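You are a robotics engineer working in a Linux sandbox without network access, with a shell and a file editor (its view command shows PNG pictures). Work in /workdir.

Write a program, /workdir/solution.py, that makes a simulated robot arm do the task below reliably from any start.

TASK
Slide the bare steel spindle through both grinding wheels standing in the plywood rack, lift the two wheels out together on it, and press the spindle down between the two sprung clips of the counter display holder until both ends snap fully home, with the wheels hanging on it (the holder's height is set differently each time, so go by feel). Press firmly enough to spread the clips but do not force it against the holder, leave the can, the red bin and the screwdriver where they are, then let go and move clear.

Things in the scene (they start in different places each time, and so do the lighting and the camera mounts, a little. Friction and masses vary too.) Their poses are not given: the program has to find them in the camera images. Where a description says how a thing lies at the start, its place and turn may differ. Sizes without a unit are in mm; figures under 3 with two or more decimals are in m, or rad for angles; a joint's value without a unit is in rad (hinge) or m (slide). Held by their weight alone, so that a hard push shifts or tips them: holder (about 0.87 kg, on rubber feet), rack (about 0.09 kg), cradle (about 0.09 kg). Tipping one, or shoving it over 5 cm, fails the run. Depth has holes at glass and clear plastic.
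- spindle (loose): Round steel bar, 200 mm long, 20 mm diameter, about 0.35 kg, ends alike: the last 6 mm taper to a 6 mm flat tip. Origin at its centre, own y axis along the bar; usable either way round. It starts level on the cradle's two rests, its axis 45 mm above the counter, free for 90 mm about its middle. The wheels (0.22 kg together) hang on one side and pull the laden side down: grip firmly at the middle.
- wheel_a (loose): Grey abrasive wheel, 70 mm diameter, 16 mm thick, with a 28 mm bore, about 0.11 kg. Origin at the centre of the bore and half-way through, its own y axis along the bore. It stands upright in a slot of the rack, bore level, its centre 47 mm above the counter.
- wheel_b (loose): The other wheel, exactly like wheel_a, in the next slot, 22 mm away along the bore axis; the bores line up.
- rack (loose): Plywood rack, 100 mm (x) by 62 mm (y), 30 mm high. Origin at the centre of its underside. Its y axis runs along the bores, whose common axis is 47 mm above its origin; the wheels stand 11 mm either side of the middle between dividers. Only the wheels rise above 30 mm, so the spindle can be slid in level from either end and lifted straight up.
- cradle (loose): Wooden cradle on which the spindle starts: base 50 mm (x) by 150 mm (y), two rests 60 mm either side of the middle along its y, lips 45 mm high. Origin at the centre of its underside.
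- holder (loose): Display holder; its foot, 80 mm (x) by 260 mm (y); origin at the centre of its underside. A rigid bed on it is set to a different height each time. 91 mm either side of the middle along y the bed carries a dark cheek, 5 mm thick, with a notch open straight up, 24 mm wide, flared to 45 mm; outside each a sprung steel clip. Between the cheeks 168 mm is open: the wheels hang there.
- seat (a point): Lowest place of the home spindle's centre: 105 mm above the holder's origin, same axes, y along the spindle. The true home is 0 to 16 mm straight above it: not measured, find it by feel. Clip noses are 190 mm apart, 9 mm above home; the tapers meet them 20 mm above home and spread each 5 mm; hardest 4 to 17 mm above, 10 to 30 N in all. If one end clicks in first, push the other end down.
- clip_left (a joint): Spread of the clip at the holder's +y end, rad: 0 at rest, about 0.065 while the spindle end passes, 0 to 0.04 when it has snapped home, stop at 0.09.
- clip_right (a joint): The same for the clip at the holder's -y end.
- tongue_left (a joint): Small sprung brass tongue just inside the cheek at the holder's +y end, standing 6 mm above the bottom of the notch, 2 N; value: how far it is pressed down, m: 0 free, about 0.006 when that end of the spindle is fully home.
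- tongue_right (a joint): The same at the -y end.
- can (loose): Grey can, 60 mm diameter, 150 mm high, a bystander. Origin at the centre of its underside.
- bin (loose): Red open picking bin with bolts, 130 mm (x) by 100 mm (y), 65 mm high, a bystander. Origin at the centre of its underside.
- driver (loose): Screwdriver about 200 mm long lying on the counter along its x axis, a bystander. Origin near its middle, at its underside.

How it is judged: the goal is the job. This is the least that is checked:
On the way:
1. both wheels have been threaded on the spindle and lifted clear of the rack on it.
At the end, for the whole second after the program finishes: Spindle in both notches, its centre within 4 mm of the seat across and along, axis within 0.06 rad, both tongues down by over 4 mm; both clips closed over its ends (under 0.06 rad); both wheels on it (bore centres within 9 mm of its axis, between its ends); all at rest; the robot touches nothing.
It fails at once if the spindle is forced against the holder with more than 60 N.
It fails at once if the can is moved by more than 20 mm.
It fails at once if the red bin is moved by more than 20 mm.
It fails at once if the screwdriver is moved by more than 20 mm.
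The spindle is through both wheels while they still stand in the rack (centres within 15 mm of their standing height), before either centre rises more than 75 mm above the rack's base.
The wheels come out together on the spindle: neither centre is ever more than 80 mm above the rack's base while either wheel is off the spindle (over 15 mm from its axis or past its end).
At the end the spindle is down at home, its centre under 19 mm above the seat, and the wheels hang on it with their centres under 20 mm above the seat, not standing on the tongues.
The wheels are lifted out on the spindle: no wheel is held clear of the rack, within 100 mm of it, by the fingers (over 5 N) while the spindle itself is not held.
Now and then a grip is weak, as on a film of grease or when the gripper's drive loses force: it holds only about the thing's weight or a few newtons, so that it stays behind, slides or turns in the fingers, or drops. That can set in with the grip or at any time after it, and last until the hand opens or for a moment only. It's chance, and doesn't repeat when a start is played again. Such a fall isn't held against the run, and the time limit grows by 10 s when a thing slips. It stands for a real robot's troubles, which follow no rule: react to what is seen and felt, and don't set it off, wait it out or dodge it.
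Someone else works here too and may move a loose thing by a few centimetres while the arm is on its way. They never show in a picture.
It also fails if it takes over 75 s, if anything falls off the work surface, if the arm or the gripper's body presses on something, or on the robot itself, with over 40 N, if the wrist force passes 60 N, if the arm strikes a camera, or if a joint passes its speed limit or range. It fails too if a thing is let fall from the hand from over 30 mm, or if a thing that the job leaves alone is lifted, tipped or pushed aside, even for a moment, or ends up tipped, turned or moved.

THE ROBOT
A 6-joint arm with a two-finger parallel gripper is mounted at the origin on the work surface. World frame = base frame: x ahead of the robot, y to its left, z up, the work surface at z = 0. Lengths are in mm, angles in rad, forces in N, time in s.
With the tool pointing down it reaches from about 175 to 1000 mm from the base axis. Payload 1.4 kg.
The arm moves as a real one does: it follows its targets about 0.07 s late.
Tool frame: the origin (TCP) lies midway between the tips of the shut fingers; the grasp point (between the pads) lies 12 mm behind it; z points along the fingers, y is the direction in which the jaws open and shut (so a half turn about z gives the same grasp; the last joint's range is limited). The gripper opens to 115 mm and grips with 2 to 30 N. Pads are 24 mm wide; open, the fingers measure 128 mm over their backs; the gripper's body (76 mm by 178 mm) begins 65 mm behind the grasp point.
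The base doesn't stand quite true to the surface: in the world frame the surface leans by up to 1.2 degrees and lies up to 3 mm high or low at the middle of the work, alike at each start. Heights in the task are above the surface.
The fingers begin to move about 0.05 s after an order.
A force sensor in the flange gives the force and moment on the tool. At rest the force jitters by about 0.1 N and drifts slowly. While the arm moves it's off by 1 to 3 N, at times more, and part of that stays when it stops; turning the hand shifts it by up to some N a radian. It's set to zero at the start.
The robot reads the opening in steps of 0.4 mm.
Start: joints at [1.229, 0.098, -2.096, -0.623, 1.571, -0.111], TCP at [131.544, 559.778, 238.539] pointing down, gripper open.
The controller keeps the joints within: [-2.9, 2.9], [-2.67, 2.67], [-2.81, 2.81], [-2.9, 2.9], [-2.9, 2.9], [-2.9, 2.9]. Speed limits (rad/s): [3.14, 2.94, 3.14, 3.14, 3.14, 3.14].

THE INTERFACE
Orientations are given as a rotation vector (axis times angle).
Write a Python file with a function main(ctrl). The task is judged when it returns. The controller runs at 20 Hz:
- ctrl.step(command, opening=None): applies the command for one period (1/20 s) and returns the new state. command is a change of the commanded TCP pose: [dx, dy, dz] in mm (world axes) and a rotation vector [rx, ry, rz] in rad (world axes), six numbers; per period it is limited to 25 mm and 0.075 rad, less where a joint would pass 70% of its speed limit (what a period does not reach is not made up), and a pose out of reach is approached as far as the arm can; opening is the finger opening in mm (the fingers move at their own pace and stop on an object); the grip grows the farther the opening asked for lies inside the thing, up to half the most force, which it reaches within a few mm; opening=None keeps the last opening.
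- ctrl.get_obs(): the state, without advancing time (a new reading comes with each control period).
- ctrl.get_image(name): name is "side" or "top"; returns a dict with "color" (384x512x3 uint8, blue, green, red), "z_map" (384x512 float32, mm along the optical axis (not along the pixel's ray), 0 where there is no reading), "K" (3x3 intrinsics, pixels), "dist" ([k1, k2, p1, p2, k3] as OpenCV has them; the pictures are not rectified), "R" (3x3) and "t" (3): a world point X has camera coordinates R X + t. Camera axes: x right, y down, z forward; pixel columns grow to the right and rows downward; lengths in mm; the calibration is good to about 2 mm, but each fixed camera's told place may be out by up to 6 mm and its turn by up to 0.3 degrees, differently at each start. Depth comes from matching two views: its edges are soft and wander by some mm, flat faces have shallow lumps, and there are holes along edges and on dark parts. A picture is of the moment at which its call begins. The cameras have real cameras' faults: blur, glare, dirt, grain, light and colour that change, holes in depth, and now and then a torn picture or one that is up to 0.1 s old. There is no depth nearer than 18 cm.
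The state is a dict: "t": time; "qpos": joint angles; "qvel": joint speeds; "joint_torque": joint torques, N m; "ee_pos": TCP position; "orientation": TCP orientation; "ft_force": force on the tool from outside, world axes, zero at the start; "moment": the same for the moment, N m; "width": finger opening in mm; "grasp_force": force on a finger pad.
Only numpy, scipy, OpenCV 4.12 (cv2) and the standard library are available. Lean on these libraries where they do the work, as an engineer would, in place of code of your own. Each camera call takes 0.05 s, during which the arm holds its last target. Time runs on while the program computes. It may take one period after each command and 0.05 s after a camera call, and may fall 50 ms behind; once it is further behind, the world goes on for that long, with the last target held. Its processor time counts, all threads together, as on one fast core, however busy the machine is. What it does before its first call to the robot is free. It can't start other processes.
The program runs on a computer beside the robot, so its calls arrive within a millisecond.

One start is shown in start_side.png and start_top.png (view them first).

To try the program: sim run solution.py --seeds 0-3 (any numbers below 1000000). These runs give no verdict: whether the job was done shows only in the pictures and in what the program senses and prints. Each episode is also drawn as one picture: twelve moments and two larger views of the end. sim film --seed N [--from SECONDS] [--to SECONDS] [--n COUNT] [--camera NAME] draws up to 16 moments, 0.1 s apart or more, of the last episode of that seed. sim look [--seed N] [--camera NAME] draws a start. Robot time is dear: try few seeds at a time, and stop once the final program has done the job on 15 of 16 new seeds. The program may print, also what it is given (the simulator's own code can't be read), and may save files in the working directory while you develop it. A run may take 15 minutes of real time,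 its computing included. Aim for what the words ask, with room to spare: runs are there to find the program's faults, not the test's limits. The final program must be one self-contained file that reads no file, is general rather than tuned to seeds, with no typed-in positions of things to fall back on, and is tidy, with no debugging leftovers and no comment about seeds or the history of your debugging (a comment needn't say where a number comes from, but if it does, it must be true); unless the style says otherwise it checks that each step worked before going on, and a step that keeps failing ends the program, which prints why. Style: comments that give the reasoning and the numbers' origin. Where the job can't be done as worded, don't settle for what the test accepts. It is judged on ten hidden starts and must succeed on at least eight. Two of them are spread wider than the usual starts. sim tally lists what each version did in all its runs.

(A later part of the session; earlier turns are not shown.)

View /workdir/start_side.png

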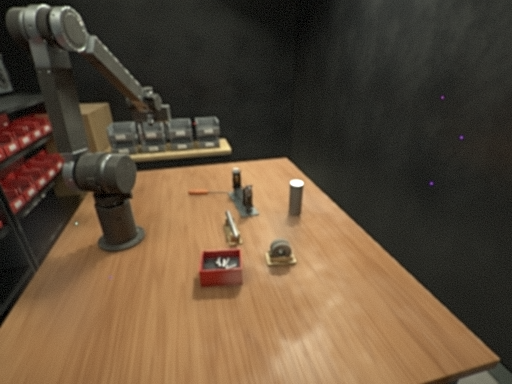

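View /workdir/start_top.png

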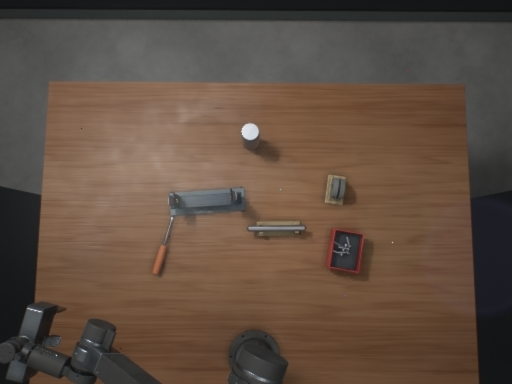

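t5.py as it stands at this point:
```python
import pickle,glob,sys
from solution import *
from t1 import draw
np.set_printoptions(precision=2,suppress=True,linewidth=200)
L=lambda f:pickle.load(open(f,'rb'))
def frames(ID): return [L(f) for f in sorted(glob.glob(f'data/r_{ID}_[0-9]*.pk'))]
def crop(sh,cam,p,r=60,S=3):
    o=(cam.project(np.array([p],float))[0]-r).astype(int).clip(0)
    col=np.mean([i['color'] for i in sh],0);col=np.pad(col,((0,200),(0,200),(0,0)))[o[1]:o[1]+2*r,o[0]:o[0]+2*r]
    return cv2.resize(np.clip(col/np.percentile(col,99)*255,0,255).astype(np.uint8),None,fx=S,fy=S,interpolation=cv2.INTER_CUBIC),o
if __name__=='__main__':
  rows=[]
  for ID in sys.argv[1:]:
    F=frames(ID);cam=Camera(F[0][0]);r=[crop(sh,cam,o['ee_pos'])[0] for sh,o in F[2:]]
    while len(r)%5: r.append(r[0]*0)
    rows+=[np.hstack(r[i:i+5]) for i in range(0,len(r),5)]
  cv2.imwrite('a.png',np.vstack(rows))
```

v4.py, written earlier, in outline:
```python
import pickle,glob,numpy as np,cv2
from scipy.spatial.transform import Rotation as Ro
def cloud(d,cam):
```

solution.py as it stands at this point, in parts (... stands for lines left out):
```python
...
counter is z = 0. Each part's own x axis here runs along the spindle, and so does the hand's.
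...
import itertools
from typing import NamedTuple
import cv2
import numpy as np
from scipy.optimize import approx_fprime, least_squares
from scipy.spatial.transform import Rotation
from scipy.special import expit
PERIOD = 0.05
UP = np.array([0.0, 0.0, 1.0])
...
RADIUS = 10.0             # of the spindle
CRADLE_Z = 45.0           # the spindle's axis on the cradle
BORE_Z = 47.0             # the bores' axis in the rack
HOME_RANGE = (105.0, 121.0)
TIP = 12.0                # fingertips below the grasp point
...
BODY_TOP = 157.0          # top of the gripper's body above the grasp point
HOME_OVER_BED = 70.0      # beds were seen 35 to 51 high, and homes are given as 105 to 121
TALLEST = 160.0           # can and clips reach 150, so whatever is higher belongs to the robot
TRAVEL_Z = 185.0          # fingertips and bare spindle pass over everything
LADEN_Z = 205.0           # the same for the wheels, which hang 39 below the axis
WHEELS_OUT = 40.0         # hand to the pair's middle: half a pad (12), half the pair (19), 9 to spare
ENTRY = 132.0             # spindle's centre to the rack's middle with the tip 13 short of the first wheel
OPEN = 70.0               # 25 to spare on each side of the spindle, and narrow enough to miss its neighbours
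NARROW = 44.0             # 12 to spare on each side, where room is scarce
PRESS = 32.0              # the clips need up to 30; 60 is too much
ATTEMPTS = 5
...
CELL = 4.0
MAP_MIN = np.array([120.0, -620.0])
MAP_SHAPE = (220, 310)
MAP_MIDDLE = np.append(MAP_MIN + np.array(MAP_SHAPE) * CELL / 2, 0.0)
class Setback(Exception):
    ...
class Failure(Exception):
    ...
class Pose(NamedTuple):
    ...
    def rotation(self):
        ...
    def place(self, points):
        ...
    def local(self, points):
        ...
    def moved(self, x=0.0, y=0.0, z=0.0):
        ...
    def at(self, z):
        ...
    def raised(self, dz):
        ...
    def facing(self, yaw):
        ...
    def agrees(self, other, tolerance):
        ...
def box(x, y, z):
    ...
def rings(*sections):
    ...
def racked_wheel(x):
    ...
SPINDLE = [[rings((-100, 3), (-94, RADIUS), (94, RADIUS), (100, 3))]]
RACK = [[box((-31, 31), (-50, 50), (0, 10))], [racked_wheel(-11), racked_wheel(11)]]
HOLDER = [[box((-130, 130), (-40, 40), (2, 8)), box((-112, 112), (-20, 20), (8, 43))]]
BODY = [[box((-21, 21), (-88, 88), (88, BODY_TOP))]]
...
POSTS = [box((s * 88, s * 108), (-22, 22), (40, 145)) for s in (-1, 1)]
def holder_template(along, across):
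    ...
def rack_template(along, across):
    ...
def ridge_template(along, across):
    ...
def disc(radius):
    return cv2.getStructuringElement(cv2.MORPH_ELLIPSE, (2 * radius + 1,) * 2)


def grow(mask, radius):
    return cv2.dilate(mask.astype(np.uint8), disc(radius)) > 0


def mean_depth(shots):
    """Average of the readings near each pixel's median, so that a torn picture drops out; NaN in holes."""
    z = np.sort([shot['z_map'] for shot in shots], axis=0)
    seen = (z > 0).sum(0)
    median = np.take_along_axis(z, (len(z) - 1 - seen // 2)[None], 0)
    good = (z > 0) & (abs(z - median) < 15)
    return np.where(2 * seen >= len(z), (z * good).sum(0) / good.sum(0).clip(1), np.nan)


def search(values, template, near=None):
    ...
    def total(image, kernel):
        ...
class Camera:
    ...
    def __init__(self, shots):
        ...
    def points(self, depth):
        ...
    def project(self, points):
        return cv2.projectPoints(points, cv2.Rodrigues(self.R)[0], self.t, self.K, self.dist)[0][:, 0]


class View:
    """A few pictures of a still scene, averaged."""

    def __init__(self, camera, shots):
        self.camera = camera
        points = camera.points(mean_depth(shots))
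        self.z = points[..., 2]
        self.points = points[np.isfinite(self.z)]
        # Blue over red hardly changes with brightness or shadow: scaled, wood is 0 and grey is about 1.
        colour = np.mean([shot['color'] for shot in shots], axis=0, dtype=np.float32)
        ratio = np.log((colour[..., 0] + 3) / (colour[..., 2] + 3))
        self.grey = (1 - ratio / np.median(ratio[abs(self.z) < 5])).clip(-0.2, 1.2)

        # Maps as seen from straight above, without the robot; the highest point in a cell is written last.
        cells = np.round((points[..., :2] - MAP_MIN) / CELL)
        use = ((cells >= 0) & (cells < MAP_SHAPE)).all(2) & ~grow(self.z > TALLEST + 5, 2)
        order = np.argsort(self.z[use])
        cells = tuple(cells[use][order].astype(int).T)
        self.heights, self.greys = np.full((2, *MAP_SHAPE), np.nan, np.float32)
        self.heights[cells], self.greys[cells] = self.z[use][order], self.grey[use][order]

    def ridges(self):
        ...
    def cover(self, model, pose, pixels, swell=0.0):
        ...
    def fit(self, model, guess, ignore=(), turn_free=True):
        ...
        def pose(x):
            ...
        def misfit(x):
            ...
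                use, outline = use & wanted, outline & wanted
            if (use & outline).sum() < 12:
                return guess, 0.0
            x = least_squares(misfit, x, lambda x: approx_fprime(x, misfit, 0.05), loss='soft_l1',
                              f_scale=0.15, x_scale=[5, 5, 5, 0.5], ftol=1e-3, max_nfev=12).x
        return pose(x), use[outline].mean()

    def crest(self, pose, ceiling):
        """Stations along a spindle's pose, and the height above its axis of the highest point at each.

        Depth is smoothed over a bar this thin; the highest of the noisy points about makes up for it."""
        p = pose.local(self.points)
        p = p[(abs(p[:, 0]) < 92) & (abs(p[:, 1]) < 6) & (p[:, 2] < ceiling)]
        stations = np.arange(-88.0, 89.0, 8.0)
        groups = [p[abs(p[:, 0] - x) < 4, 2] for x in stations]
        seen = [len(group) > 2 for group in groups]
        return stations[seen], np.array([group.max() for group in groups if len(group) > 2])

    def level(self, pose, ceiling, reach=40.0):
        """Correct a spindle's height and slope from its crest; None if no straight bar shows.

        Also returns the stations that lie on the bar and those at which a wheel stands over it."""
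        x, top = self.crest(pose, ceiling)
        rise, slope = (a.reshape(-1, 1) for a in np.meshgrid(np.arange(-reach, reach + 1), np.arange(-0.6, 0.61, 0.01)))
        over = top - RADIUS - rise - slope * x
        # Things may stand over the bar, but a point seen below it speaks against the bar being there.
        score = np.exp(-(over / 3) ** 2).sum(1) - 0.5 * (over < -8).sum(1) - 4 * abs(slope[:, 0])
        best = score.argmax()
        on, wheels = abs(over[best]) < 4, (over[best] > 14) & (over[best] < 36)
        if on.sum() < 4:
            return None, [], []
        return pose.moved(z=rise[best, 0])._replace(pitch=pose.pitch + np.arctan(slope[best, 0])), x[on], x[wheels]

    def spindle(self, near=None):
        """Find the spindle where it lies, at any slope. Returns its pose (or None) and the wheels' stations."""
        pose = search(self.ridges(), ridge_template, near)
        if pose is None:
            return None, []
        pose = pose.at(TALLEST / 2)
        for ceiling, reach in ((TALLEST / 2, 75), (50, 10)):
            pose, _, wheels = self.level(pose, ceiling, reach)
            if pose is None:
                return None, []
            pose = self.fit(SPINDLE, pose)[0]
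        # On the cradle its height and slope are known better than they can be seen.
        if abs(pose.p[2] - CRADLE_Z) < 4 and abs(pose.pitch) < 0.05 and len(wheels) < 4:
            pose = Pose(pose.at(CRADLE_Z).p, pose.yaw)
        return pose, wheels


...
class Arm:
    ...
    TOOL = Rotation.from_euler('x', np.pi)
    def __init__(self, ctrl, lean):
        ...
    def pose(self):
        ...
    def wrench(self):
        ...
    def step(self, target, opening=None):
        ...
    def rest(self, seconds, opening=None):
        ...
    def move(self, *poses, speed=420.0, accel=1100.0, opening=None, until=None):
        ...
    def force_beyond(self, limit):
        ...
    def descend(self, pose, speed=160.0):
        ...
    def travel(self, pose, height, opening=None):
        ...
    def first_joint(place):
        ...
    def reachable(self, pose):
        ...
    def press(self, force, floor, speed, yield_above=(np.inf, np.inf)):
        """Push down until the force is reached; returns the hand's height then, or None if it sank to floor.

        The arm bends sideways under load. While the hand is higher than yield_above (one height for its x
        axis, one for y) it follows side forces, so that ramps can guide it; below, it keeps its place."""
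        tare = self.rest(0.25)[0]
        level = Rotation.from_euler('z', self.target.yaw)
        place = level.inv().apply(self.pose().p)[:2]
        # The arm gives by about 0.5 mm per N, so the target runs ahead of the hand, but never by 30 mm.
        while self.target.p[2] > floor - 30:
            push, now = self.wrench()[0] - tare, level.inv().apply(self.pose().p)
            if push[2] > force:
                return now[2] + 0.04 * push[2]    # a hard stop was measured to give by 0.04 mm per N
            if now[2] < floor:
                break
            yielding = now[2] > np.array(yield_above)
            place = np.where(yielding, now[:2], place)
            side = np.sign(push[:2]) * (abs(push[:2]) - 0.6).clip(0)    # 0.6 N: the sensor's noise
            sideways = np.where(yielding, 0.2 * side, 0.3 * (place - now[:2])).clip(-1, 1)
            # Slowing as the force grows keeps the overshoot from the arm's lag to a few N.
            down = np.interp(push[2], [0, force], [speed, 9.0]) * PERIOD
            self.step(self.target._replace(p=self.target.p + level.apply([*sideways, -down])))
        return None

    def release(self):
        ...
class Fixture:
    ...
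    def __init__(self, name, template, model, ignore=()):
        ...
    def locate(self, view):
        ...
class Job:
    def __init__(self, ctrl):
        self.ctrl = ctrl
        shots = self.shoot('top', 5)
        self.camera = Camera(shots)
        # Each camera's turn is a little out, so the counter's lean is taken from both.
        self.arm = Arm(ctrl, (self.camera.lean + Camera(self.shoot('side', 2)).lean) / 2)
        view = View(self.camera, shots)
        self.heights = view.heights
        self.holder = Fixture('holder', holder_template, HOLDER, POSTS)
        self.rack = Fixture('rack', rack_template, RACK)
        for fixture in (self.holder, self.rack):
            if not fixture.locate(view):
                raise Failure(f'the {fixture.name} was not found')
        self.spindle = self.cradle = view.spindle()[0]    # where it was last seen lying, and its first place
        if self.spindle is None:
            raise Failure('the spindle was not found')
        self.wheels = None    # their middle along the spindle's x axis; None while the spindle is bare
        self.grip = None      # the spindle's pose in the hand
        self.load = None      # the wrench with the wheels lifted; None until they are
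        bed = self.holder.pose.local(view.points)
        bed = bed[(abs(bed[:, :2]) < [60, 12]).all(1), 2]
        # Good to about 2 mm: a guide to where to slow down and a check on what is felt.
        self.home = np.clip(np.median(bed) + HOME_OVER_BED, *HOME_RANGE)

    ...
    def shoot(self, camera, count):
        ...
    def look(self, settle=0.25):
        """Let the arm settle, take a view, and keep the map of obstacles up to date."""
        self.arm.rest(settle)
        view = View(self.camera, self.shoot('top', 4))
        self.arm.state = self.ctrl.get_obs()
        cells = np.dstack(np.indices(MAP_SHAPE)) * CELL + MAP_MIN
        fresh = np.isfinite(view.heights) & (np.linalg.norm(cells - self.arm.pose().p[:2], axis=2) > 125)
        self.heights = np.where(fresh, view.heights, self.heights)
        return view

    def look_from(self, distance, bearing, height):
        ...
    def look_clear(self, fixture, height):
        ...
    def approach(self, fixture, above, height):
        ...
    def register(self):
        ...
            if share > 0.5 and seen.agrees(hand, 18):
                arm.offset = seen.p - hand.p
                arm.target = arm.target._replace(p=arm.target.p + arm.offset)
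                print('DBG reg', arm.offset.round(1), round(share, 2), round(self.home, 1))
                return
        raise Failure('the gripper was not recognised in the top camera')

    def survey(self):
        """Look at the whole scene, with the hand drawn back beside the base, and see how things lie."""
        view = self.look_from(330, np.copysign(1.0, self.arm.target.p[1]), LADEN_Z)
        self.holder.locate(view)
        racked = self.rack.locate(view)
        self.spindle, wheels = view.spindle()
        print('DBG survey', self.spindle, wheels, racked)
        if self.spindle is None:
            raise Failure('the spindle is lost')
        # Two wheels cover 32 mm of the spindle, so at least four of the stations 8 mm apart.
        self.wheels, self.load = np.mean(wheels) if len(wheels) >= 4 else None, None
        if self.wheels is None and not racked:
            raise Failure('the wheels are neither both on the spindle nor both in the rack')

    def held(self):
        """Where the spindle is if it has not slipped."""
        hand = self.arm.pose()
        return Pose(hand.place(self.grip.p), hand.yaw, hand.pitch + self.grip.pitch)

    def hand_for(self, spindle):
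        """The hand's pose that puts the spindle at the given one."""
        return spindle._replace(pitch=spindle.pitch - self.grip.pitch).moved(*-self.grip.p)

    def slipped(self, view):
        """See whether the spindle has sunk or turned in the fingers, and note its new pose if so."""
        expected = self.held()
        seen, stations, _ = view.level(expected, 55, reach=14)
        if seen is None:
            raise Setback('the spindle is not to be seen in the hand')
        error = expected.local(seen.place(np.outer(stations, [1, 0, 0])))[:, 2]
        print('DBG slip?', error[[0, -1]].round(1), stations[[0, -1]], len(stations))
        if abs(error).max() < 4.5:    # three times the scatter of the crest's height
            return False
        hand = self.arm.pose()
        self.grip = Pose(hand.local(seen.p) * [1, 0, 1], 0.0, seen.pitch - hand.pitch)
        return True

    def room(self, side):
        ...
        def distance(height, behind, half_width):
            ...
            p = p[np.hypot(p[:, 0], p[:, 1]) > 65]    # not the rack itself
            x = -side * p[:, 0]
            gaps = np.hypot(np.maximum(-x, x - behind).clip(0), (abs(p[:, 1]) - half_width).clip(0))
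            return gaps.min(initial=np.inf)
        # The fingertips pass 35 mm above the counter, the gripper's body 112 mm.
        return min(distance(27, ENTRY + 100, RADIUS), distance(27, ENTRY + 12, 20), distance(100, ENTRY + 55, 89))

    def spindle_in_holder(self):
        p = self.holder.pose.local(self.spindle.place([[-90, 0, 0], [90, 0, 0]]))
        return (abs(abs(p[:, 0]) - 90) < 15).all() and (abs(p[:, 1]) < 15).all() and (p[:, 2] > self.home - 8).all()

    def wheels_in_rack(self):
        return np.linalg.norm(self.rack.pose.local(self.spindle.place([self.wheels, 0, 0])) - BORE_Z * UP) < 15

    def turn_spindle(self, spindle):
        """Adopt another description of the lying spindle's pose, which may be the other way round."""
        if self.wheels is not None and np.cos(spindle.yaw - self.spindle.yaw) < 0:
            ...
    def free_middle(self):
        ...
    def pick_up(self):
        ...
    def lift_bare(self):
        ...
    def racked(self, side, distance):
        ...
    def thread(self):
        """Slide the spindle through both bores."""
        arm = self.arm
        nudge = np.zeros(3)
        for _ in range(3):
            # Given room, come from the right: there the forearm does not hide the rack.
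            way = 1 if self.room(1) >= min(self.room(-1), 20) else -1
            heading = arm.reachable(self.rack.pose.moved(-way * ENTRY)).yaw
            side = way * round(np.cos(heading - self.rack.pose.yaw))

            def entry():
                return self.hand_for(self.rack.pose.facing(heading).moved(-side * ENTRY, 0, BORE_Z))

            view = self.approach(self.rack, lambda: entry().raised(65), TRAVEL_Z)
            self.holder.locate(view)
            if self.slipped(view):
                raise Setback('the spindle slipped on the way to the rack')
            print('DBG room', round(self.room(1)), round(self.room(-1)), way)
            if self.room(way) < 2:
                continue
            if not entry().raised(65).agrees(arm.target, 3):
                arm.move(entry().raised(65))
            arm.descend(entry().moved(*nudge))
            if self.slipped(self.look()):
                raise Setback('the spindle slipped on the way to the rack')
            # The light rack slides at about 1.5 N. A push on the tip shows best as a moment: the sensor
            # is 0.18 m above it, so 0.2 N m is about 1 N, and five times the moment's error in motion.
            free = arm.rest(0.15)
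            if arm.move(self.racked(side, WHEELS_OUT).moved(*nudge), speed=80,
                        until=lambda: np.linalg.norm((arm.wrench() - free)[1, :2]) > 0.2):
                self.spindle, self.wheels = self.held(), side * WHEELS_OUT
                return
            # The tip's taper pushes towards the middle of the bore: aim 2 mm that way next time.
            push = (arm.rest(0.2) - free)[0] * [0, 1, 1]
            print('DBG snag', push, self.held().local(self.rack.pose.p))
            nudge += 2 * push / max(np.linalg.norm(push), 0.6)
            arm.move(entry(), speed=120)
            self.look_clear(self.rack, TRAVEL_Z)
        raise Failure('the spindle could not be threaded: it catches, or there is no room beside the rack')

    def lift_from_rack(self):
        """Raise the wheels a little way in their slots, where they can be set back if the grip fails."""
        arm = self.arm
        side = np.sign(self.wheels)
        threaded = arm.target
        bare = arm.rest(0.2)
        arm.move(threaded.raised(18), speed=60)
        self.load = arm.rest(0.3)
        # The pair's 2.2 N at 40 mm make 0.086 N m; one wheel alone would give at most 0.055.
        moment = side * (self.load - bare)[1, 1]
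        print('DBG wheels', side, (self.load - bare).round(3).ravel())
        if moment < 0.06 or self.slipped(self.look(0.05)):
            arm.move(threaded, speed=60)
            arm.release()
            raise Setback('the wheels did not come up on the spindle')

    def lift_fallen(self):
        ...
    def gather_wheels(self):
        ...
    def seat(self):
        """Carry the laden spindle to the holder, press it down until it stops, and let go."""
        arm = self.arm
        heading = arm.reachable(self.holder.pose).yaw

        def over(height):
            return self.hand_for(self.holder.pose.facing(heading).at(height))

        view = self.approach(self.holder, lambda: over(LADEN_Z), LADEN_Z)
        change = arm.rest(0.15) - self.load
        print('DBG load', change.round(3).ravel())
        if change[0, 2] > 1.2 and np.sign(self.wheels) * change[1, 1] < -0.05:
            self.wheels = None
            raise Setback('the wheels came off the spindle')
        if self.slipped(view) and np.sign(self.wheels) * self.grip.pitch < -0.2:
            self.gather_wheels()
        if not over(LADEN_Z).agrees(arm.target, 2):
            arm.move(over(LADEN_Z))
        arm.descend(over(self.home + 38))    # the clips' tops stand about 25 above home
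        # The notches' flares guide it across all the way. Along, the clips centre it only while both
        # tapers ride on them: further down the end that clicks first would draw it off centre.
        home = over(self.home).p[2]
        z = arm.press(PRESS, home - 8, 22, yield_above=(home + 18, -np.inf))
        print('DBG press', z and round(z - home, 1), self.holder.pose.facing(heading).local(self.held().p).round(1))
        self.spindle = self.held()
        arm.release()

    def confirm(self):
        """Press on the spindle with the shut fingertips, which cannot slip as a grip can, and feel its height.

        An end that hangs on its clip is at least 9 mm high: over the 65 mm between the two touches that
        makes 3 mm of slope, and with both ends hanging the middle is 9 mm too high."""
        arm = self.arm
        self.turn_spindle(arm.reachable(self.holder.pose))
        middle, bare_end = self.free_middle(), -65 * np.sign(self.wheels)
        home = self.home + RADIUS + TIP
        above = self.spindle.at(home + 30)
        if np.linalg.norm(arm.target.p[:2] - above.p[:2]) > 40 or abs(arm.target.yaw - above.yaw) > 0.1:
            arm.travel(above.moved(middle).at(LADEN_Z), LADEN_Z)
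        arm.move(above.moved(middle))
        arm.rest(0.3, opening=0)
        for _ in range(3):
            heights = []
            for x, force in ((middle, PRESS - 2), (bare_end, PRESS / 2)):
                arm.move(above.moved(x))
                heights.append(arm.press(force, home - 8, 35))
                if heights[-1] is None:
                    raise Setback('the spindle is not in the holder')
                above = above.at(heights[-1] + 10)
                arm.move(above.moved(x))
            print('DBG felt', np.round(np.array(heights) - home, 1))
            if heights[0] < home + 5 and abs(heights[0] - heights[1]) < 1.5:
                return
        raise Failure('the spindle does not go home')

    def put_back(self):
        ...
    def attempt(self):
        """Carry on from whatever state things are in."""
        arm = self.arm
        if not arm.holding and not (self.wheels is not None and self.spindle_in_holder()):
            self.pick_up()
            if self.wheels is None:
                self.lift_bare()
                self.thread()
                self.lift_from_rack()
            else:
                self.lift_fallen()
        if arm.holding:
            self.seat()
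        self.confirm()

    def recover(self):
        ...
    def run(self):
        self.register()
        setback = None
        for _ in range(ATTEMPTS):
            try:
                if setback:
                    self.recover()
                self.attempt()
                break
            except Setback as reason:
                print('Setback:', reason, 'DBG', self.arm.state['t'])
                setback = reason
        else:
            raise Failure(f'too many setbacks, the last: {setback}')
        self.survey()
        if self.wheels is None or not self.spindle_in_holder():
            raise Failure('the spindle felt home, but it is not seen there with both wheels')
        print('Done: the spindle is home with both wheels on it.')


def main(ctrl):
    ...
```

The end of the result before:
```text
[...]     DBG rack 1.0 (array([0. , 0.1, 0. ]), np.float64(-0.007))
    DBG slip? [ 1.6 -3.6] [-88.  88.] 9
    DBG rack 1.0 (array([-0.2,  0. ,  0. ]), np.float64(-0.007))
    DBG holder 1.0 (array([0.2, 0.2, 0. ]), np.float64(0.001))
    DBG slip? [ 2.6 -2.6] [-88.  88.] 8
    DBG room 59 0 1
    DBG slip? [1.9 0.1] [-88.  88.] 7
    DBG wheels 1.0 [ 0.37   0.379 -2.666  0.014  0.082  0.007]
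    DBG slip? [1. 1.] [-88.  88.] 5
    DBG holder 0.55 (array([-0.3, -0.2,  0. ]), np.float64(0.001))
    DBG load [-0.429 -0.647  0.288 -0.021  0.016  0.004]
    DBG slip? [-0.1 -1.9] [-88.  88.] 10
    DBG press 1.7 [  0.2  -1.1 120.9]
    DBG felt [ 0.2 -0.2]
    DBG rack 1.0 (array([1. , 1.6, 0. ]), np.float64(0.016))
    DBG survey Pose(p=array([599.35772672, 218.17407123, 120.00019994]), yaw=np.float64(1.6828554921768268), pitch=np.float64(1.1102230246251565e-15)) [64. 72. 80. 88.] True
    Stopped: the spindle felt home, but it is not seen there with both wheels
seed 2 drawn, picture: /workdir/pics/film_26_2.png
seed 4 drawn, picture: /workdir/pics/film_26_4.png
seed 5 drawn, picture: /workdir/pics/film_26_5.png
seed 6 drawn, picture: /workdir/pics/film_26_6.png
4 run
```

```bash
cd /workdir; python3 - <<'E'
from t5 import *
log=L('data/r_963009_log.pk')
for t,o,op in log:
    if 6.9<o['t']<8.6 or 14.6<o['t']<16.3 and int(o['t']*20)%2: print(t,round(o['t'],2),op,o['ee_pos'],o['ft_force'],o['moment'],round(o['width'],1),round(o['grasp_force'],1))
E
cat > t6.py <<'E'
from t5 import *
from v4 import plot
tiles=[]
for ID,off in ((963009,[1.4,2,3.5]),(941823,[-3.4,1.8,3.3]),(64751,[-1.1,.6,3.3]),(941843,[-1.5,-1.3,2.6])):
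    F=frames(ID);cam=Camera(F[0][0]);Ln=Rotation.from_rotvec(cam.lean)
    for sh,o in F:
        if abs(o['width']-20)>2: continue
        R=Ln.inv()*Rotation.from_rotvec(o['orientation'])*Arm.TOOL;y,d,_=R.as_euler('ZYX')
        h=Pose(Ln.inv().apply(o['ee_pos']-MAP_MIDDLE)+MAP_MIDDLE+off+R.apply(11*UP),y,-d);v=View(cam,sh);P=h.local(v.points)
        im=plot([(P[(abs(P[:,1])<6)],(255,160,0)),(P[(abs(P[:,1])<3)],(0,0,0))],(0,2),(-110,110,-20,45),2.2);im=cv2.erode(im,np.ones((2,2)));cv2.line(im,(0,77),(500,77),(0,0,255));cv2.putText(im,'%d z%d'%(ID,h.p[2]),(180,135),0,.5,(0,0,0));tiles.append(im)
while len(tiles)%4:tiles.append(tiles[0]*0)
cv2.imwrite('a.png',np.vstack([np.hstack(tiles[i:i+4]) for i in range(0,len(tiles),4)]))
E
python3 t6.py
```

View /workdir/a.png

```text
attempt/pick_up/descend/move 6.94 None [ 463.87 -132.54   36.22] [ 0.08 -0.05  0.35] [ 0.01 -0.01 -0.01] 69.9 0.0
attempt/pick_up/descend/move 6.99 None [ 463.89 -132.59   32.55] [-0.24 -1.01  0.31] [ 0.01 -0.02 -0.  ] 69.9 0.0
attempt/pick_up/descend/move 7.04 None [ 464.09 -132.7    30.06] [-0.24 -0.56 -0.3 ] [ 0.01 -0.02  0.  ] 69.9 0.0
attempt/pick_up/descend/move 7.09 None [ 464.35 -132.83   28.87] [-0.35 -0.64 -0.45] [ 0.   -0.01 -0.02] 69.9 0.0
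attempt/pick_up/rest 7.14 None [ 464.7  -132.98   28.95] [ 0.38 -0.33  0.44] [ 0.01 -0.01 -0.01] 69.9 0.0
attempt/pick_up/rest 7.19 None [ 465.11 -133.15   29.64] [ 0.   -0.5   0.26] [ 0.   -0.01 -0.01] 69.9 0.0
attempt/pick_up/rest 7.24 None [ 465.55 -133.34   30.54] [-0.46 -0.8   0.31] [ 0.01 -0.01 -0.01] 69.9 0.0
attempt/pick_up/rest 7.29 0 [ 465.91 -133.5    31.27] [-0.75 -0.71  0.35] [ 0.01 -0.01 -0.01] 69.9 0.0
attempt/pick_up/rest 7.34 0 [ 466.1  -133.58   31.69] [-1.16 -0.26 -0.31] [ 0.01 -0.01 -0.01] 66.5 0.0
attempt/pick_up/rest 7.39 0 [ 466.17 -133.61   31.84] [-0.74 -0.18  0.05] [ 0.01 -0.    0.  ] 60.1 0.0
attempt/pick_up/rest 7.44 0 [ 466.17 -133.61   31.85] [-0.46 -0.33 -0.01] [ 0.01 -0.01 -0.01] 52.9 0.0
attempt/pick_up/rest 7.49 0 [ 466.18 -133.61   31.85] [-0.49 -0.16  0.14] [-0.   -0.01 -0.  ] 45.0 0.0
attempt/pick_up/rest 7.54 0 [ 466.22 -133.63   31.88] [-0.45 -0.26 -0.35] [ 0.01 -0.01 -0.01] 37.0 0.0
attempt/pick_up/rest 7.59 0 [ 466.26 -133.65   31.89] [-0.58 -0.14  0.16] [ 0.   -0.   -0.02] 29.1 0.0
attempt/pick_up/rest 7.64 0 [ 466.17 -133.57   31.82] [-2.38  1.09 -0.3 ] [ 0.26  0.4  -0.  ] 21.2 1.3
attempt/pick_up/rest 7.69 0 [ 466.24 -133.61   31.86] [-1.35 -0.06 -1.29] [0.05 0.06 0.  ] 19.7 15.0
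attempt/pick_up/rest 7.74 0 [ 466.28 -133.63   31.88] [-0.45 -0.52 -2.55] [-0.01 -0.02 -0.01] 19.7 15.0
attempt/pick_up/rest 7.79 0 [ 466.29 -133.64   31.88] [-0.24 -0.41 -2.47] [-0.   -0.01 -0.01] 19.7 15.0
attempt/lift_bare/move 7.84 None [ 466.29 -133.64   31.9 ] [-0.89 -0.68 -2.55] [0.   0.   0.02] 19.7 15.0
attempt/lift_bare/move 7.89 None [ 466.23 -133.61   32.04] [-0.01 -1.07 -2.57] [-0.01 -0.04  0.01] 19.7 15.0
attempt/lift_bare/move 7.94 None [ 465.96 -133.5    32.75] [-0.08 -0.92 -2.67] [-0.01 -0.03  0.  ] 19.7 15.0
attempt/lift_bare/move 7.99 None [ 465.72 -133.4    34.68] [-0.6  -0.33 -2.64] [-0.01 -0.03  0.  ] 19.7 15.0
attempt/lift_bare/move 8.04 None [ 465.62 -133.35   38.  ] [-0.08  0.17 -2.67] [-0.01 -0.02  0.01] 19.7 15.0
attempt/lift_bare/move 8.09 None [ 465.72 -133.39   42.49] [-1.12  0.11  2.08] [ 0.05  0.07 -0.01] 19.3 15.2
attempt/lift_bare/move 8.14 None [ 467.13 -133.98   48.71] [-2.46  1.35 13.3 ] [ 0.29  0.42 -0.  ] 12.1 8.8
attempt/lift_bare/move 8.19 None [ 467.54 -134.16   54.16] [ 0.63 -0.48  0.17] [ 0.02  0.   -0.  ] 4.2 0.0
recover/rest 8.24 44.0 [ 467.27 -134.05   58.61] [-0.76  0.01 -0.23] [ 0.02  0.03 -0.  ] 1.5 0.0
recover/rest 8.29 44.0 [ 467.91 -134.32   62.01] [-0.47 -0.03  0.45] [ 0.01  0.01 -0.  ] 4.9 0.0
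recover/rest 8.34 44.0 [ 468.1  -134.37   62.64] [-0.28 -0.43  0.11] [ 0.01  0.01 -0.01] 11.3 0.0
recover/rest 8.39 44.0 [ 467.56 -134.11   61.45] [ 0.46 -0.56 -0.22] [ 0.01  0.   -0.01] 18.9 0.0
recover/rest 8.44 44.0 [ 466.69 -133.71   59.66] [ 0.7  -1.25 -0.19] [ 0.  0. -0.] 26.5 0.0
recover/rest 8.49 44.0 [ 465.93 -133.35   58.14] [ 0.4  -1.11 -0.34] [ 0.02  0.   -0.02] 34.4 0.0
recover/survey/look_from/travel/move 8.54 None [ 465.46 -133.11   57.25] [ 0.05 -0.48 -0.19] [ 0.01 -0.   -0.01] 40.4 0.0
recover/survey/look_from/travel/move 8.59 None [ 464.96 -132.86   57.06] [ 0.29 -0.93 -0.99] [ 0.   -0.01  0.  ] 42.7 0.0
attempt/pick_up/rest 14.69 0 [ 468.83 -136.98   31.73] [ 0.05 -0.32 -0.05] [ 0.   -0.   -0.01] 66.5 0.0
attempt/pick_up/rest 14.79 0 [ 468.9  -137.01   31.89] [-0.33 -0.97 -0.25] [0.   0.01 0.  ] 52.9 0.0
attempt/pick_up/rest 14.89 0 [ 468.93 -137.03   31.9 ] [-0.35 -0.09 -0.38] [ 0.    0.   -0.01] 37.0 0.0
attempt/pick_up/rest 14.99 0 [ 468.84 -136.99   31.83] [-2.15  0.48 -1.24] [ 0.18  0.29 -0.  ] 21.2 0.9
attempt/pick_up/rest 15.09 0 [ 468.95 -137.07   31.9 ] [-0.9  -0.17 -2.57] [-0.01 -0.02 -0.01] 19.7 15.0
attempt/lift_bare/move 15.19 None [ 468.96 -137.07   31.9 ] [-0.47 -0.4  -2.82] [-0.   -0.01 -0.01] 19.7 15.0
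attempt/lift_bare/move 15.29 None [ 468.35 -136.8    32.49] [-0.43 -0.58 -4.13] [ 0.01  0.   -0.01] 19.7 15.0
attempt/lift_bare/move 15.39 None [ 467.92 -136.61   37.68] [-0.54 -0.76 -3.99] [ 0.01  0.01 -0.01] 19.7 15.0
attempt/lift_bare/move 15.49 None [ 468.37 -136.81   47.4 ] [-0.62 -0.34 -3.3 ] [ 0.01  0.   -0.  ] 19.7 15.0
attempt/lift_bare/move 15.59 None [ 469.11 -137.13   57.9 ] [-0.24 -0.65 -3.44] [ 0.01  0.   -0.01] 19.7 15.0
attempt/lift_bare/move 15.69 None [ 469.54 -137.29   65.97] [-0.15 -0.27 -3.15] [ 0.01  0.   -0.01] 19.7 15.0
attempt/lift_bare/move 15.79 None [ 469.68 -137.2    69.65] [-0.54 -0.41 -3.03] [ 0.01 -0.   -0.  ] 19.7 15.0
attempt/lift_bare/look/rest 15.89 None [ 469.17 -136.87   68.86] [-0.09 -0.3  -3.46] [ 0.01 -0.01 -0.  ] 19.7 15.0
attempt/lift_bare/look/rest 15.99 None [ 468.38 -136.47   67.21] [-0.44 -0.81 -3.49] [ 0.   -0.01 -0.01] 19.7 15.0
```

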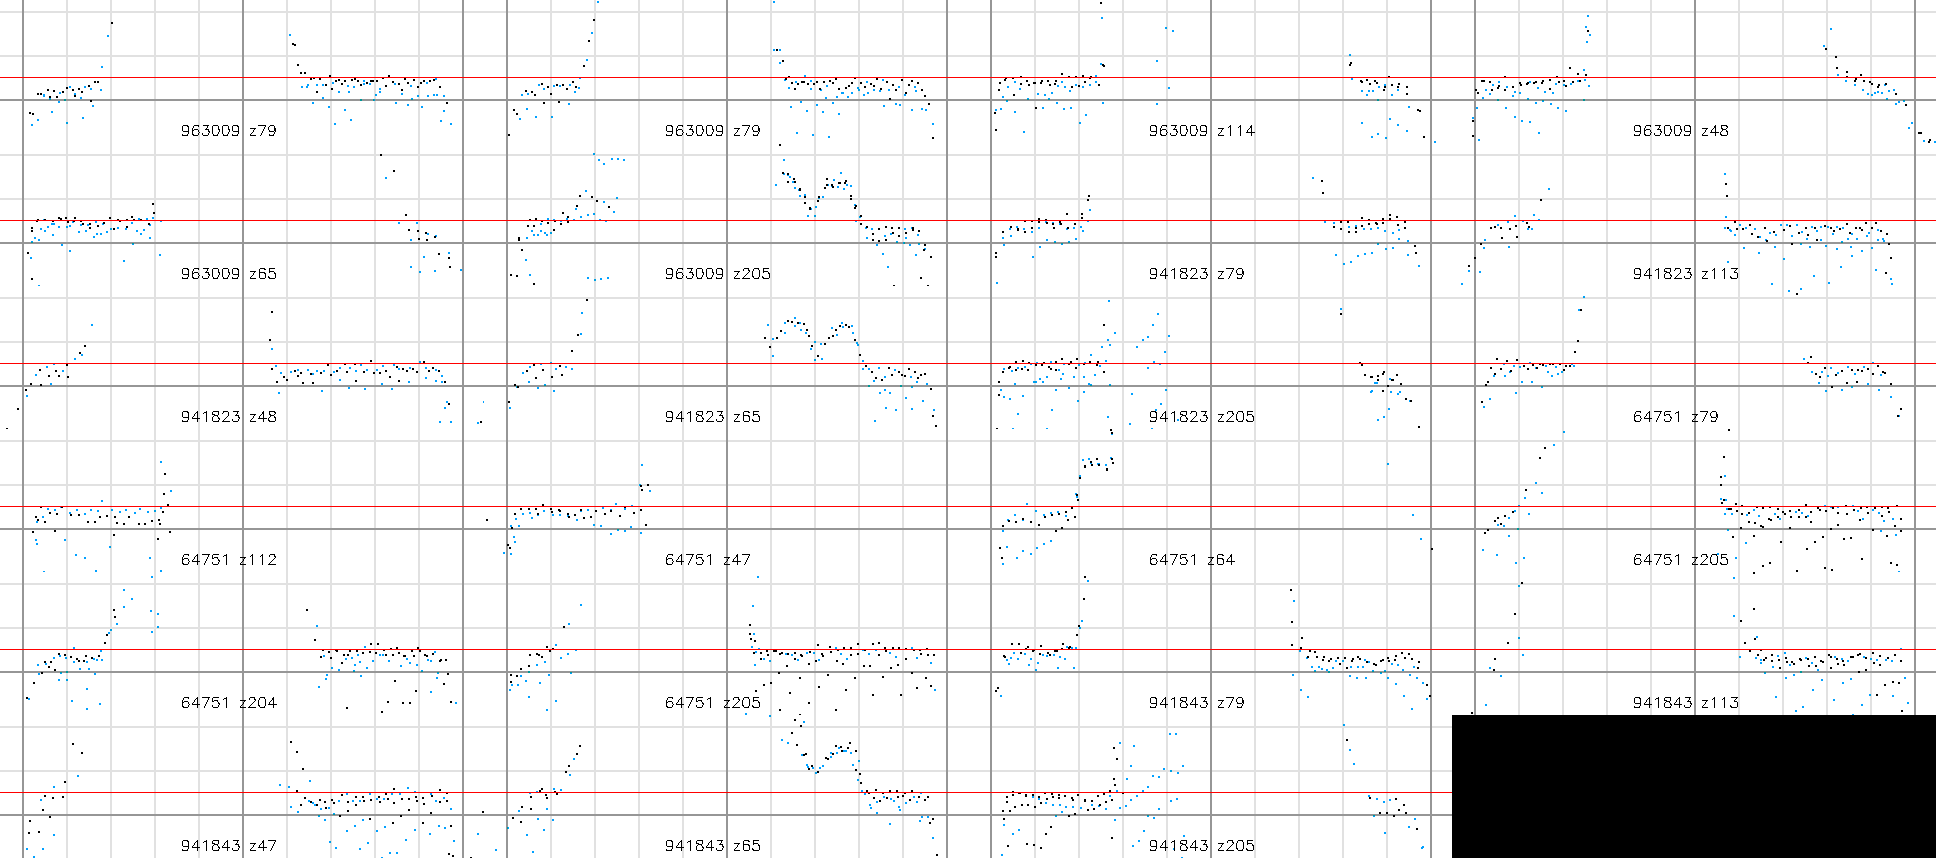

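```bash
cd /workdir; python3 - <<'E'
s=open('solution.py').read()
def rep(a,b):
    global s
    assert s.count(a)==1,(a,s.count(a))
    s=s.replace(a,b)
rep('''        points = camera.points(mean_depth(shots))
        self.z = points[..., 2]
''','''        self.cloud = points = camera.points(mean_depth(shots))
        self.z = points[..., 2]
''')
a=s.index("    def crest(");b=s.index("    def spindle(self")
s=s[:a]+'''    def crest(self, pose, ceiling):
        """Stations along a spindle's pose, and the height over that axis of the axis of a bar seen there.

        Left out are the tapers and the surroundings of whatever is above ceiling, where depth is smeared.
        Smoothing also lowers a bar this thin: its highest points were measured 1.5 mm short of its top."""
        p = pose.local(self.cloud)
        p = p[(abs(p[..., 1]) < 6) & ~grow(p[..., 2] > ceiling, 3)]
        stations = np.arange(-84.0, 85.0, 8.0)
        groups = [p[abs(p[:, 0] - x) < 4, 2] for x in stations]
        tops = np.array([group.max() if len(group) > 2 else np.nan for group in groups])
        return stations[np.isfinite(tops)], tops[np.isfinite(tops)] - (RADIUS - 1.5)

    def level(self, pose, ceiling, reach):
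        """Correct a spindle's height (by up to reach) and its slope from its crest.

        Returns the pose, the stations that lie on the bar and those at which a wheel stands over it."""
        x, z = self.crest(pose, ceiling)
        rise, slope = (a.reshape(-1, 1) for a in np.meshgrid(np.arange(-reach, reach + 1), np.arange(-60, 61) / 100))
        over = z - rise - slope * x
        # Things may stand over the bar, but a point seen below it speaks against the bar being there.
        # Where the picture leaves it open, the pose stays as it was.
        score = np.exp(-(over / 3) ** 2).sum(1) - 0.5 * (over < -8).sum(1) - 4 * abs(slope[:, 0]) - abs(rise[:, 0]) / reach
        best = score.argmax()
        seen = pose.moved(z=rise[best, 0])._replace(pitch=pose.pitch + np.arctan(slope[best, 0]))
        # A wheel's top is 21 to 29 mm over the bar's, and reads lower near its faces.
        return seen, x[abs(over[best]) < 4], x[(over[best] > 9) & (over[best] < 34)]

'''+s[b:]
rep('''            pose, _, wheels = self.level(pose, ceiling, reach)
            if pose is None:
                return None, []
''','''            pose, bar, wheels = self.level(pose, ceiling, reach)
            if len(bar) < 4:
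                return None, []
''')
rep("(50, 10)):","(55, 10)):")
rep('''        seen, stations, _ = view.level(expected, 55, reach=14)
        if seen is None:
            raise Setback('the spindle is not to be seen in the hand')
''','''        seen, stations, _ = view.level(expected, 55, 14)
        if len(stations) < 4:    # too little of it shows; the steps that follow will feel any fault
            return False
''')
rep("if abs(error).max() < 4.5:    # three times","if abs(error).max() < 5:    # over three times")
# the hand is removed from the maps
rep('''    def __init__(self, camera, shots):
        self.camera = camera''','''    def __init__(self, camera, shots):
        self.camera = camera''')
a=s.index("    def survey(");b=s.index("    def held(")
s=s[:a]+'''    def survey(self):
        """Look at the whole scene, with the hand drawn back beside the base, and see how things lie."""
        view = self.look_from(330, np.copysign(1.0, self.arm.target.p[1]), LADEN_Z)
        self.holder.locate(view)
        # Between the holder's posts the spindle makes no ridge of its own, so that place is tried first.
        self.spindle, bar, wheels = view.level(self.holder.pose.at(self.home + 10), 60, 20)
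        ends = self.spindle.place([[-90, 0, 0], [90, 0, 0]])[:, 2] - self.home
        self.in_holder = len(bar) >= 8 and ends.min() > -6 and ends.max() < 27
        if not self.in_holder:
            self.spindle, wheels = view.spindle()
        print('DBG survey', self.spindle, wheels, self.in_holder, len(bar), ends.round())
        if self.spindle is None:
            raise Failure('the spindle is lost')
        # Two wheels cover 32 mm of the spindle, so at least four of the stations 8 mm apart.
        self.wheels = np.mean(wheels) if len(wheels) >= 4 else None
        self.rack.locate(view)
        tops = [view.crest(self.rack.pose.moved(x, 0, BORE_Z)._replace(yaw=self.rack.pose.yaw + np.pi / 2), 60)
                for x in (-11, 11)]
        racked = all(z[abs(x) < 20].max(initial=0) > 18 for x, z in tops)
        if self.wheels is None and not racked:
            raise Failure('the wheels are neither both on the spindle nor both in the rack')

'''+s[b:]
a=s.index("    def spindle_in_holder(");b=s.index("    def wheels_in_rack(")
s=s[:a]+s[b:]
rep("if not arm.holding and not (self.wheels is not None and self.spindle_in_holder()):","if not arm.holding and not self.in_holder:")
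rep("if self.wheels is None or not self.spindle_in_holder():","if self.wheels is None or not self.in_holder:")
rep('''        self.load = None      # the wrench with the wheels lifted; None until they are
''','''        self.load = None      # the wrench on the hand when it has lifted the wheels
        self.in_holder = False
''')
rep('''        # The pair's 2.2 N at 40 mm make 0.086 N m; one wheel alone would give at most 0.055.
        moment = side * (self.load - bare)[1, 1]
''','''        # The pair weighs 2.2 N and, 40 mm out, makes 0.086 N m. Either reading alone is a little rough.
        force, moment = self.load - bare
        carried = (-force[2] / 2.2 + side * moment[1] / 0.086) / 2
''')
rep("if moment < 0.06 or","if carried < 0.65 or")
rep('''        """Push down until the force is reached; returns the hand's height then, or None if it sank to floor.
''','''        """Push down until the force is reached or the hand is at floor; returns its height and the force.
''')
rep('''        # The arm gives by about 0.5 mm per N, so the target runs ahead of the hand, but never by 30 mm.
        while self.target.p[2] > floor - 30:
            push, now = self.wrench()[0] - tare, level.inv().apply(self.pose().p)
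            if push[2] > force:
                return now[2] + 0.04 * push[2]    # a hard stop was measured to give by 0.04 mm per N
            if now[2] < floor:
                break
''','''        while True:
            push, now = self.wrench()[0] - tare, level.inv().apply(self.pose().p)
            # The arm gives by about 0.5 mm per N, so the target runs ahead of the hand, but never by 30 mm.
            if push[2] > force or now[2] < floor or self.target.p[2] < floor - 30:
                return now[2] + 0.04 * push[2], push[2]    # a hard stop was measured to give 0.04 mm per N
''')
rep('''-down])))
        return None
''','''-down])))
''')
rep('''        z = arm.press(PRESS, home - 8, 22, yield_above=(home + 18, -np.inf))
        print('DBG press', z and round(z - home, 1), self.holder.pose.facing(heading).local(self.held().p).round(1))
        self.spindle = self.held()
''','''        height, force = arm.press(PRESS, home - 8, 22, yield_above=(home + 18, -np.inf))
        print('DBG press', round(height - home, 1), round(force), self.holder.pose.facing(heading).local(self.held().p).round(1))
        # Letting go is safe only if the holder carries the 5.6 N of weight and both tapers have got in.
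        if force < 4 or height > home + 22:
            arm.move(over(LADEN_Z), speed=100)
            self.look_clear(self.holder, LADEN_Z)
            raise Setback('the spindle missed the notches')
        self.spindle, self.in_holder = self.held(), True
''')
rep('''                heights.append(arm.press(force, home - 8, 35))
                if heights[-1] is None:
                    raise Setback('the spindle is not in the holder')
                above = above.at(heights[-1] + 10)
''','''                height, felt = arm.press(force, home - 8, 35)
                if felt < force:
                    raise Setback('the spindle is not in the holder')
                heights.append(height)
                above = above.at(height + 10)
''')
rep('''        self.turn_spindle(arm.reachable(self.holder.pose))
''','''        self.turn_spindle(arm.reachable(self.holder.pose))
''')
rep('''        view = View(self.camera, self.shoot('top', 4))
        self.arm.state = self.ctrl.get_obs()
''','''        view = View(self.camera, self.shoot('top', 4))
        self.arm.state = self.ctrl.get_obs()
''')
rep('''        self.holder.locate(view)
        # Between''','''        view.heights[away_from(self.arm.pose(), 110) == 0] = np.nan    # the fingers smear into false ridges
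        self.holder.locate(view)
        # Between''')
s=s.replace("view.heights[away_from(self.arm.pose(), 110) == 0]","view.heights[~away_from(self.arm.pose())]")
rep('''        cells = np.dstack(np.indices(MAP_SHAPE)) * CELL + MAP_MIN
        fresh = np.isfinite(view.heights) & (np.linalg.norm(cells - self.arm.pose().p[:2], axis=2) > 125)
''','''        fresh = np.isfinite(view.heights) & away_from(self.arm.pose())
''')
rep('''def mean_depth(''','''def away_from(hand):
    """The map's cells that are out of reach of the hand and of what it holds."""
    return np.linalg.norm(np.dstack(np.indices(MAP_SHAPE)) * CELL + MAP_MIN - hand.p[:2], axis=2) > 125


def mean_depth(''')
open('solution.py','w').write(s)
E
cat > t7.py <<'E'
from t5 import *
for ID in (963009,941823,64751,941843):
    F=frames(ID);cam=Camera(F[0][0]);v=View(cam,F[-1][0]);H=Fixture('h',holder_template,HOLDER,POSTS);H.locate(v);print(v.level(H.pose.at(123),60,20))
    R=Fixture('r',rack_template,RACK);v0=View(cam,F[0][0]);R.locate(v0)
    for w in (v0,v): print([ (lambda x,z:z[abs(x)<20].max(initial=0))(*w.crest(R.pose.moved(x,0,47)._replace(yaw=R.pose.yaw+np.pi/2),60)) for x in(-11,11)])
E
python3 t7.py | grep -v DBG; cat solution.py wrap.py > dev.py; rm data/r_*; sim run dev.py --seeds 7-14 > out.txt; grep -v -e "DBG holder" -e "DBG rack" -e drawn out.txt
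```

```text
seed 7: ran (33.16 s, 1.46 s of it while the program computed)
  peaks (forces smoothed over 0.04 s; joint_speed as a share of its limit): {'wrist_N': 31.18, 'joint_speed': 0.47}
  printed:
    ID 591977
    DBG reg [-1.1 -2.   2.7] 0.8 110.9
    DBG hover [-1.6  0.4  0. ]
    DBG slip? [3. 3.] [-84.  84.] 9
    DBG slip? [1. 1.] [-84. -36.] 7
    DBG room 16 152 -1
    DBG slip? [2. 2.] [-84.  84.] 7
    DBG wheels -1.0 [-6.700e-02 -5.300e-02 -2.132e+00 -3.000e-03 -7.000e-02  1.000e-03]
    DBG slip? [1. 1.] [-84.  84.] 5
    DBG load [ 0.936  0.474 -0.058  0.009 -0.035 -0.008]
    DBG slip? [1.2 2.8] [-84.  84.] 8
    DBG press -0.7 32 [ -1.1  -1.3 108.9]
    DBG felt [-1.9 -1.7]
    DBG survey Pose(p=array([ 633.20107046, -206.12396361,  110.9390702 ]), yaw=np.float64(1.75377009225693), pitch=np.float64(0.0)) [-60. -52. -44. -36. -28. -20.] True 15 [0. 0.]
    Done: the spindle is home with both wheels on it.
seed 8: ran (30.79 s, 1.64 s of it while the program computed)
  peaks (forces smoothed over 0.04 s; joint_speed as a share of its limit): {'wrist_N': 30.31, 'joint_speed': 0.45}; upsets: ['holder was moved 16 mm at 19.8 s']
  printed:
    ID 557926
    DBG reg [-2.1 -3.7  1.9] 0.79 118.9
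    DBG hover [-0.7  0.6  0. ]
    DBG slip? [ 2.7 -0.7] [-84.  84.] 8
    DBG slip? [0.2 1.8] [-84.  84.] 10
    DBG room 147 0 1
    DBG slip? [0.2 1.8] [-84.  84.] 8
    DBG wheels 1.0 [ 9.670e-01 -3.190e-01 -2.777e+00  2.000e-03  6.400e-02  4.000e-03]
    DBG slip? [0.2 1.8] [-84.  84.] 4
    DBG load [ 0.067  1.487  0.431 -0.005  0.019 -0.026]
    DBG slip? [0. 0.] [-84. -44.] 6
    DBG press -6.2 32 [  1.5  -3.5 111.4]
    Setback: the spindle is not in the holder DBG 26.5583
    DBG survey Pose(p=array([492., 268., 128.]), yaw=np.float64(1.2566370614359172), pitch=np.float64(-0.3466744860733924)) [] False 6 [ -7. -11.]
    Stopped: the wheels are neither both on the spindle nor both in the rack
seed 9: ran (46.04 s, 1.84 s of it while the program computed)
  peaks (forces smoothed over 0.04 s; joint_speed as a share of its limit): {'wrist_N': 31.06, 'joint_speed': 0.38}; upsets: ['holder was moved 22 mm at 29.1 s']
  printed:
    ID 617765
    DBG reg [4.3 5.1 2.8] 0.79 116.7
    DBG hover [ 1.3 -0.4  0. ]
    DBG slip? [3.7 0.3] [-84.  84.] 9
    DBG slip? [2. 2.] [-84.  84.] 9
    DBG room 107 8 1
    DBG slip? [ 1.7 -1.7] [-84.  84.] 8
    DBG wheels -1.0 [-0.364 -0.208 -1.827  0.007 -0.025  0.003]
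    Setback: the wheels did not come up on the spindle DBG 17.3
    DBG survey Pose(p=array([ 661.56831015, -254.02949709,   36.96296402]), yaw=np.float64(1.5740356912117175), pitch=np.float64(0.26300903640004536)) [28. 36. 44. 52. 60. 68.] False 1 [ 38. -18.]
    DBG wheels -1.0 [-6.38e-01  2.73e-01 -1.83e+00 -1.00e-03 -5.40e-02  8.00e-03]
    DBG slip? [-1.8 -0.2] [-84.  84.] 8
    DBG load [ 1.134 -0.022 -0.063  0.014 -0.    -0.018]
    DBG slip? [-0.1 -0.8] [12. 84.] 10
    DBG press 2.0 33 [ -1.7   0.4 117.4]
    DBG felt [-1.2 -1.2]
    DBG survey Pose(p=array([536.74107203, 299.98896403, 117.72654554]), yaw=np.float64(1.2815678274630078), pitch=np.float64(0.0)) [20. 28. 36. 44. 52. 60. 68.] True 15 [1. 1.]
    Done: the spindle is home with both wheels on it.
seed 10: ran (33.16 s, 1.36 s of it while the program computed)
  peaks (forces smoothed over 0.04 s; joint_speed as a share of its limit): {'wrist_N': 31.46, 'joint_speed': 0.42}
  printed:
    ID 653511
    DBG reg [-3.9  3.3  2.9] 0.79 113.2
    DBG hover [ 0.4 -0.4  0. ]
    DBG slip? [2. 2.] [-84.  84.] 9
    DBG slip? [-1.8 -0.2] [-84.  84.] 13
    DBG room 106 48 1
    DBG slip? [-1.7  1.7] [-84.  84.] 12
    DBG wheels -1.0 [-0.295 -0.137 -1.954 -0.02  -0.073 -0.005]
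    DBG slip? [ 0. -0.] [-84.  84.] 7
    DBG load [ 0.96  -0.299  0.042  0.005  0.018  0.027]
    DBG slip? [-1.7  1.7] [-84.  84.] 11
    DBG press 0.5 32 [ -0.7   2.1 112.4]
    DBG felt [-1.1 -0.9]
    DBG survey Pose(p=array([602.23217309, 276.00489491, 115.15261287]), yaw=np.float64(1.5256597478507923), pitch=np.float64(0.009999666686665238)) [20. 28. 36. 44. 52. 60.] True 16 [1. 3.]
    Done: the spindle is home with both wheels on it.
seed 11: ran (32.23 s, 1.38 s of it while the program computed)
  peaks (forces smoothed over 0.04 s; joint_speed as a share of its limit): {'wrist_N': 31.49, 'joint_speed': 0.38}
  printed:
    ID 1292
    DBG reg [-7.3 -0.2  2.9] 0.5 106.5
    DBG hover [1.6 1.3 0. ]
    DBG slip? [0.2 1.8] [-84.  84.] 9
    DBG slip? [1. 1.] [-84. -44.] 6
    DBG room 25 228 -1
    DBG slip? [2.2 0.2] [-84. -44.] 6
    DBG wheels -1.0 [-4.60e-01 -2.74e-01 -2.37e+00  7.00e-03 -8.50e-02 -1.00e-03]
    DBG slip? [-0.7  2.7] [-84.  84.] 5
    DBG load [ 0.176 -0.467 -0.143 -0.004 -0.006 -0.005]
    DBG slip? [0. 0.] [28. 84.] 8
    DBG press 2.1 33 [ -1.5  -1.8 107.3]
    DBG felt [0.7 0.5]
    DBG survey Pose(p=array([ 522.41991481, -264.14165388,  108.50998068]), yaw=np.float64(1.8454852634827998), pitch=np.float64(0.0)) [-60. -52. -44. -36. -28. -20.] True 15 [2. 2.]
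    Done: the spindle is home with both wheels on it.
seed 12: ran (33.04 s, 1.34 s of it while the program computed)
  peaks (forces smoothed over 0.04 s; joint_speed as a share of its limit): {'wrist_N': 30.73, 'joint_speed': 0.43}
  printed:
    ID 876514
    DBG reg [-1.2  5.   2.8] 0.8 112.3
    DBG hover [ 0.3 -0.6  0. ]
    DBG slip? [-0.8  0.8] [-84.  84.] 10
    DBG slip? [0.8 0.5] [-84. -52.] 5
    DBG room 26 13 1
    DBG slip? [1.7 1. ] [-84. -52.] 5
    DBG wheels -1.0 [ 0.252  0.212 -2.65  -0.012 -0.065 -0.006]
    DBG slip? [0.3 3.7] [-84.  84.] 5
    DBG load [-0.179 -0.26   0.276  0.006 -0.019  0.002]
    DBG slip? [0.2 1.8] [-84.  84.] 10
    DBG press -1.0 33 [  0.2   1.1 109.9]
    DBG felt [-2.5 -2.4]
    DBG survey Pose(p=array([596.63565768, 310.45417641, 114.28793796]), yaw=np.float64(1.8080355097605423), pitch=np.float64(0.0)) [20. 28. 36. 44. 52. 60.] True 15 [2. 2.]
    Done: the spindle is home with both wheels on it.
seed 13: ran (37.43 s, 1.43 s of it while the program computed)
  peaks (forces smoothed over 0.04 s; joint_speed as a share of its limit): {'wrist_N': 34.25, 'joint_speed': 0.42}; upsets: ['holder was moved 32 mm at 18.7 s']
  printed:
    ID 850307
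    DBG reg [6.  5.9 4. ] 0.79 106.0
    DBG hover [-0.4  0.2  0. ]
    DBG slip? [ 4.5 -0.5] [-84.  84.] 8
    DBG slip? [0.4 2.5] [12. 84.] 10
    DBG room 67 0 1
    DBG slip? [1.4 3.5] [12. 84.] 10
    DBG wheels 1.0 [ 0.811 -0.131 -1.823  0.002  0.086  0.005]
    DBG load [-0.699  0.333  0.05  -0.     0.005 -0.013]
    DBG slip? [2.8 1.2] [-84.  84.] 7
    DBG press -7.2 31 [-0.1  1.5 97.5]
    DBG felt [-0.2  0.4]
    DBG survey Pose(p=array([565.69090266, 267.40239264, 108.01414888]), yaw=np.float64(1.8110815590202332), pitch=np.float64(-0.019997333973150535)) [20. 28. 36. 44. 52. 60.] True 15 [4. 0.]
    Done: the spindle is home with both wheels on it.
seed 14: ran (32.71 s, 1.36 s of it while the program computed)
  peaks (forces smoothed over 0.04 s; joint_speed as a share of its limit): {'wrist_N': 32.22, 'joint_speed': 0.37}
  printed:
    ID 775366
    DBG reg [-0.6  4.9  2.5] 0.78 114.5
    DBG hover [-0.3 -0.   0. ]
    DBG slip? [0.2 1.8] [-84.  84.] 9
    DBG slip? [-1.8 -1.4] [-84. -36.] 7
    DBG room 83 0 1
    DBG slip? [-1.2 -1.6] [-84. -44.] 6
    DBG wheels -1.0 [-0.655  0.317 -2.376 -0.006 -0.066  0.003]
    DBG load [ 0.228 -0.508 -0.045  0.003 -0.027 -0.002]
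    DBG slip? [1. 1.] [-84.  84.] 10
    DBG press 1.8 32 [ -0.3   0.8 115.1]
    DBG felt [0.1 0.2]
    DBG survey Pose(p=array([562.60131714, 152.50193957, 115.51012968]), yaw=np.float64(1.5552376305721443), pitch=np.float64(0.0)) [20. 28. 36. 44. 52. 60.] True 15 [1. 1.]
    Done: the spindle is home with both wheels on it.
8 run
Traceback (most recent call last):
  File "/workdir/t7.py", line 3, in <module>
    F=frames(ID);cam=Camera(F[0][0]);v=View(cam,F[-1][0]);H=Fixture('h',holder_template,HOLDER,POSTS);H.locate(v);print(v.level(H.pose.at(123),60,20))
                                                                                                                                ^^^^^^^^^
AttributeError: 'NoneType' object has no attribute 'at'
```

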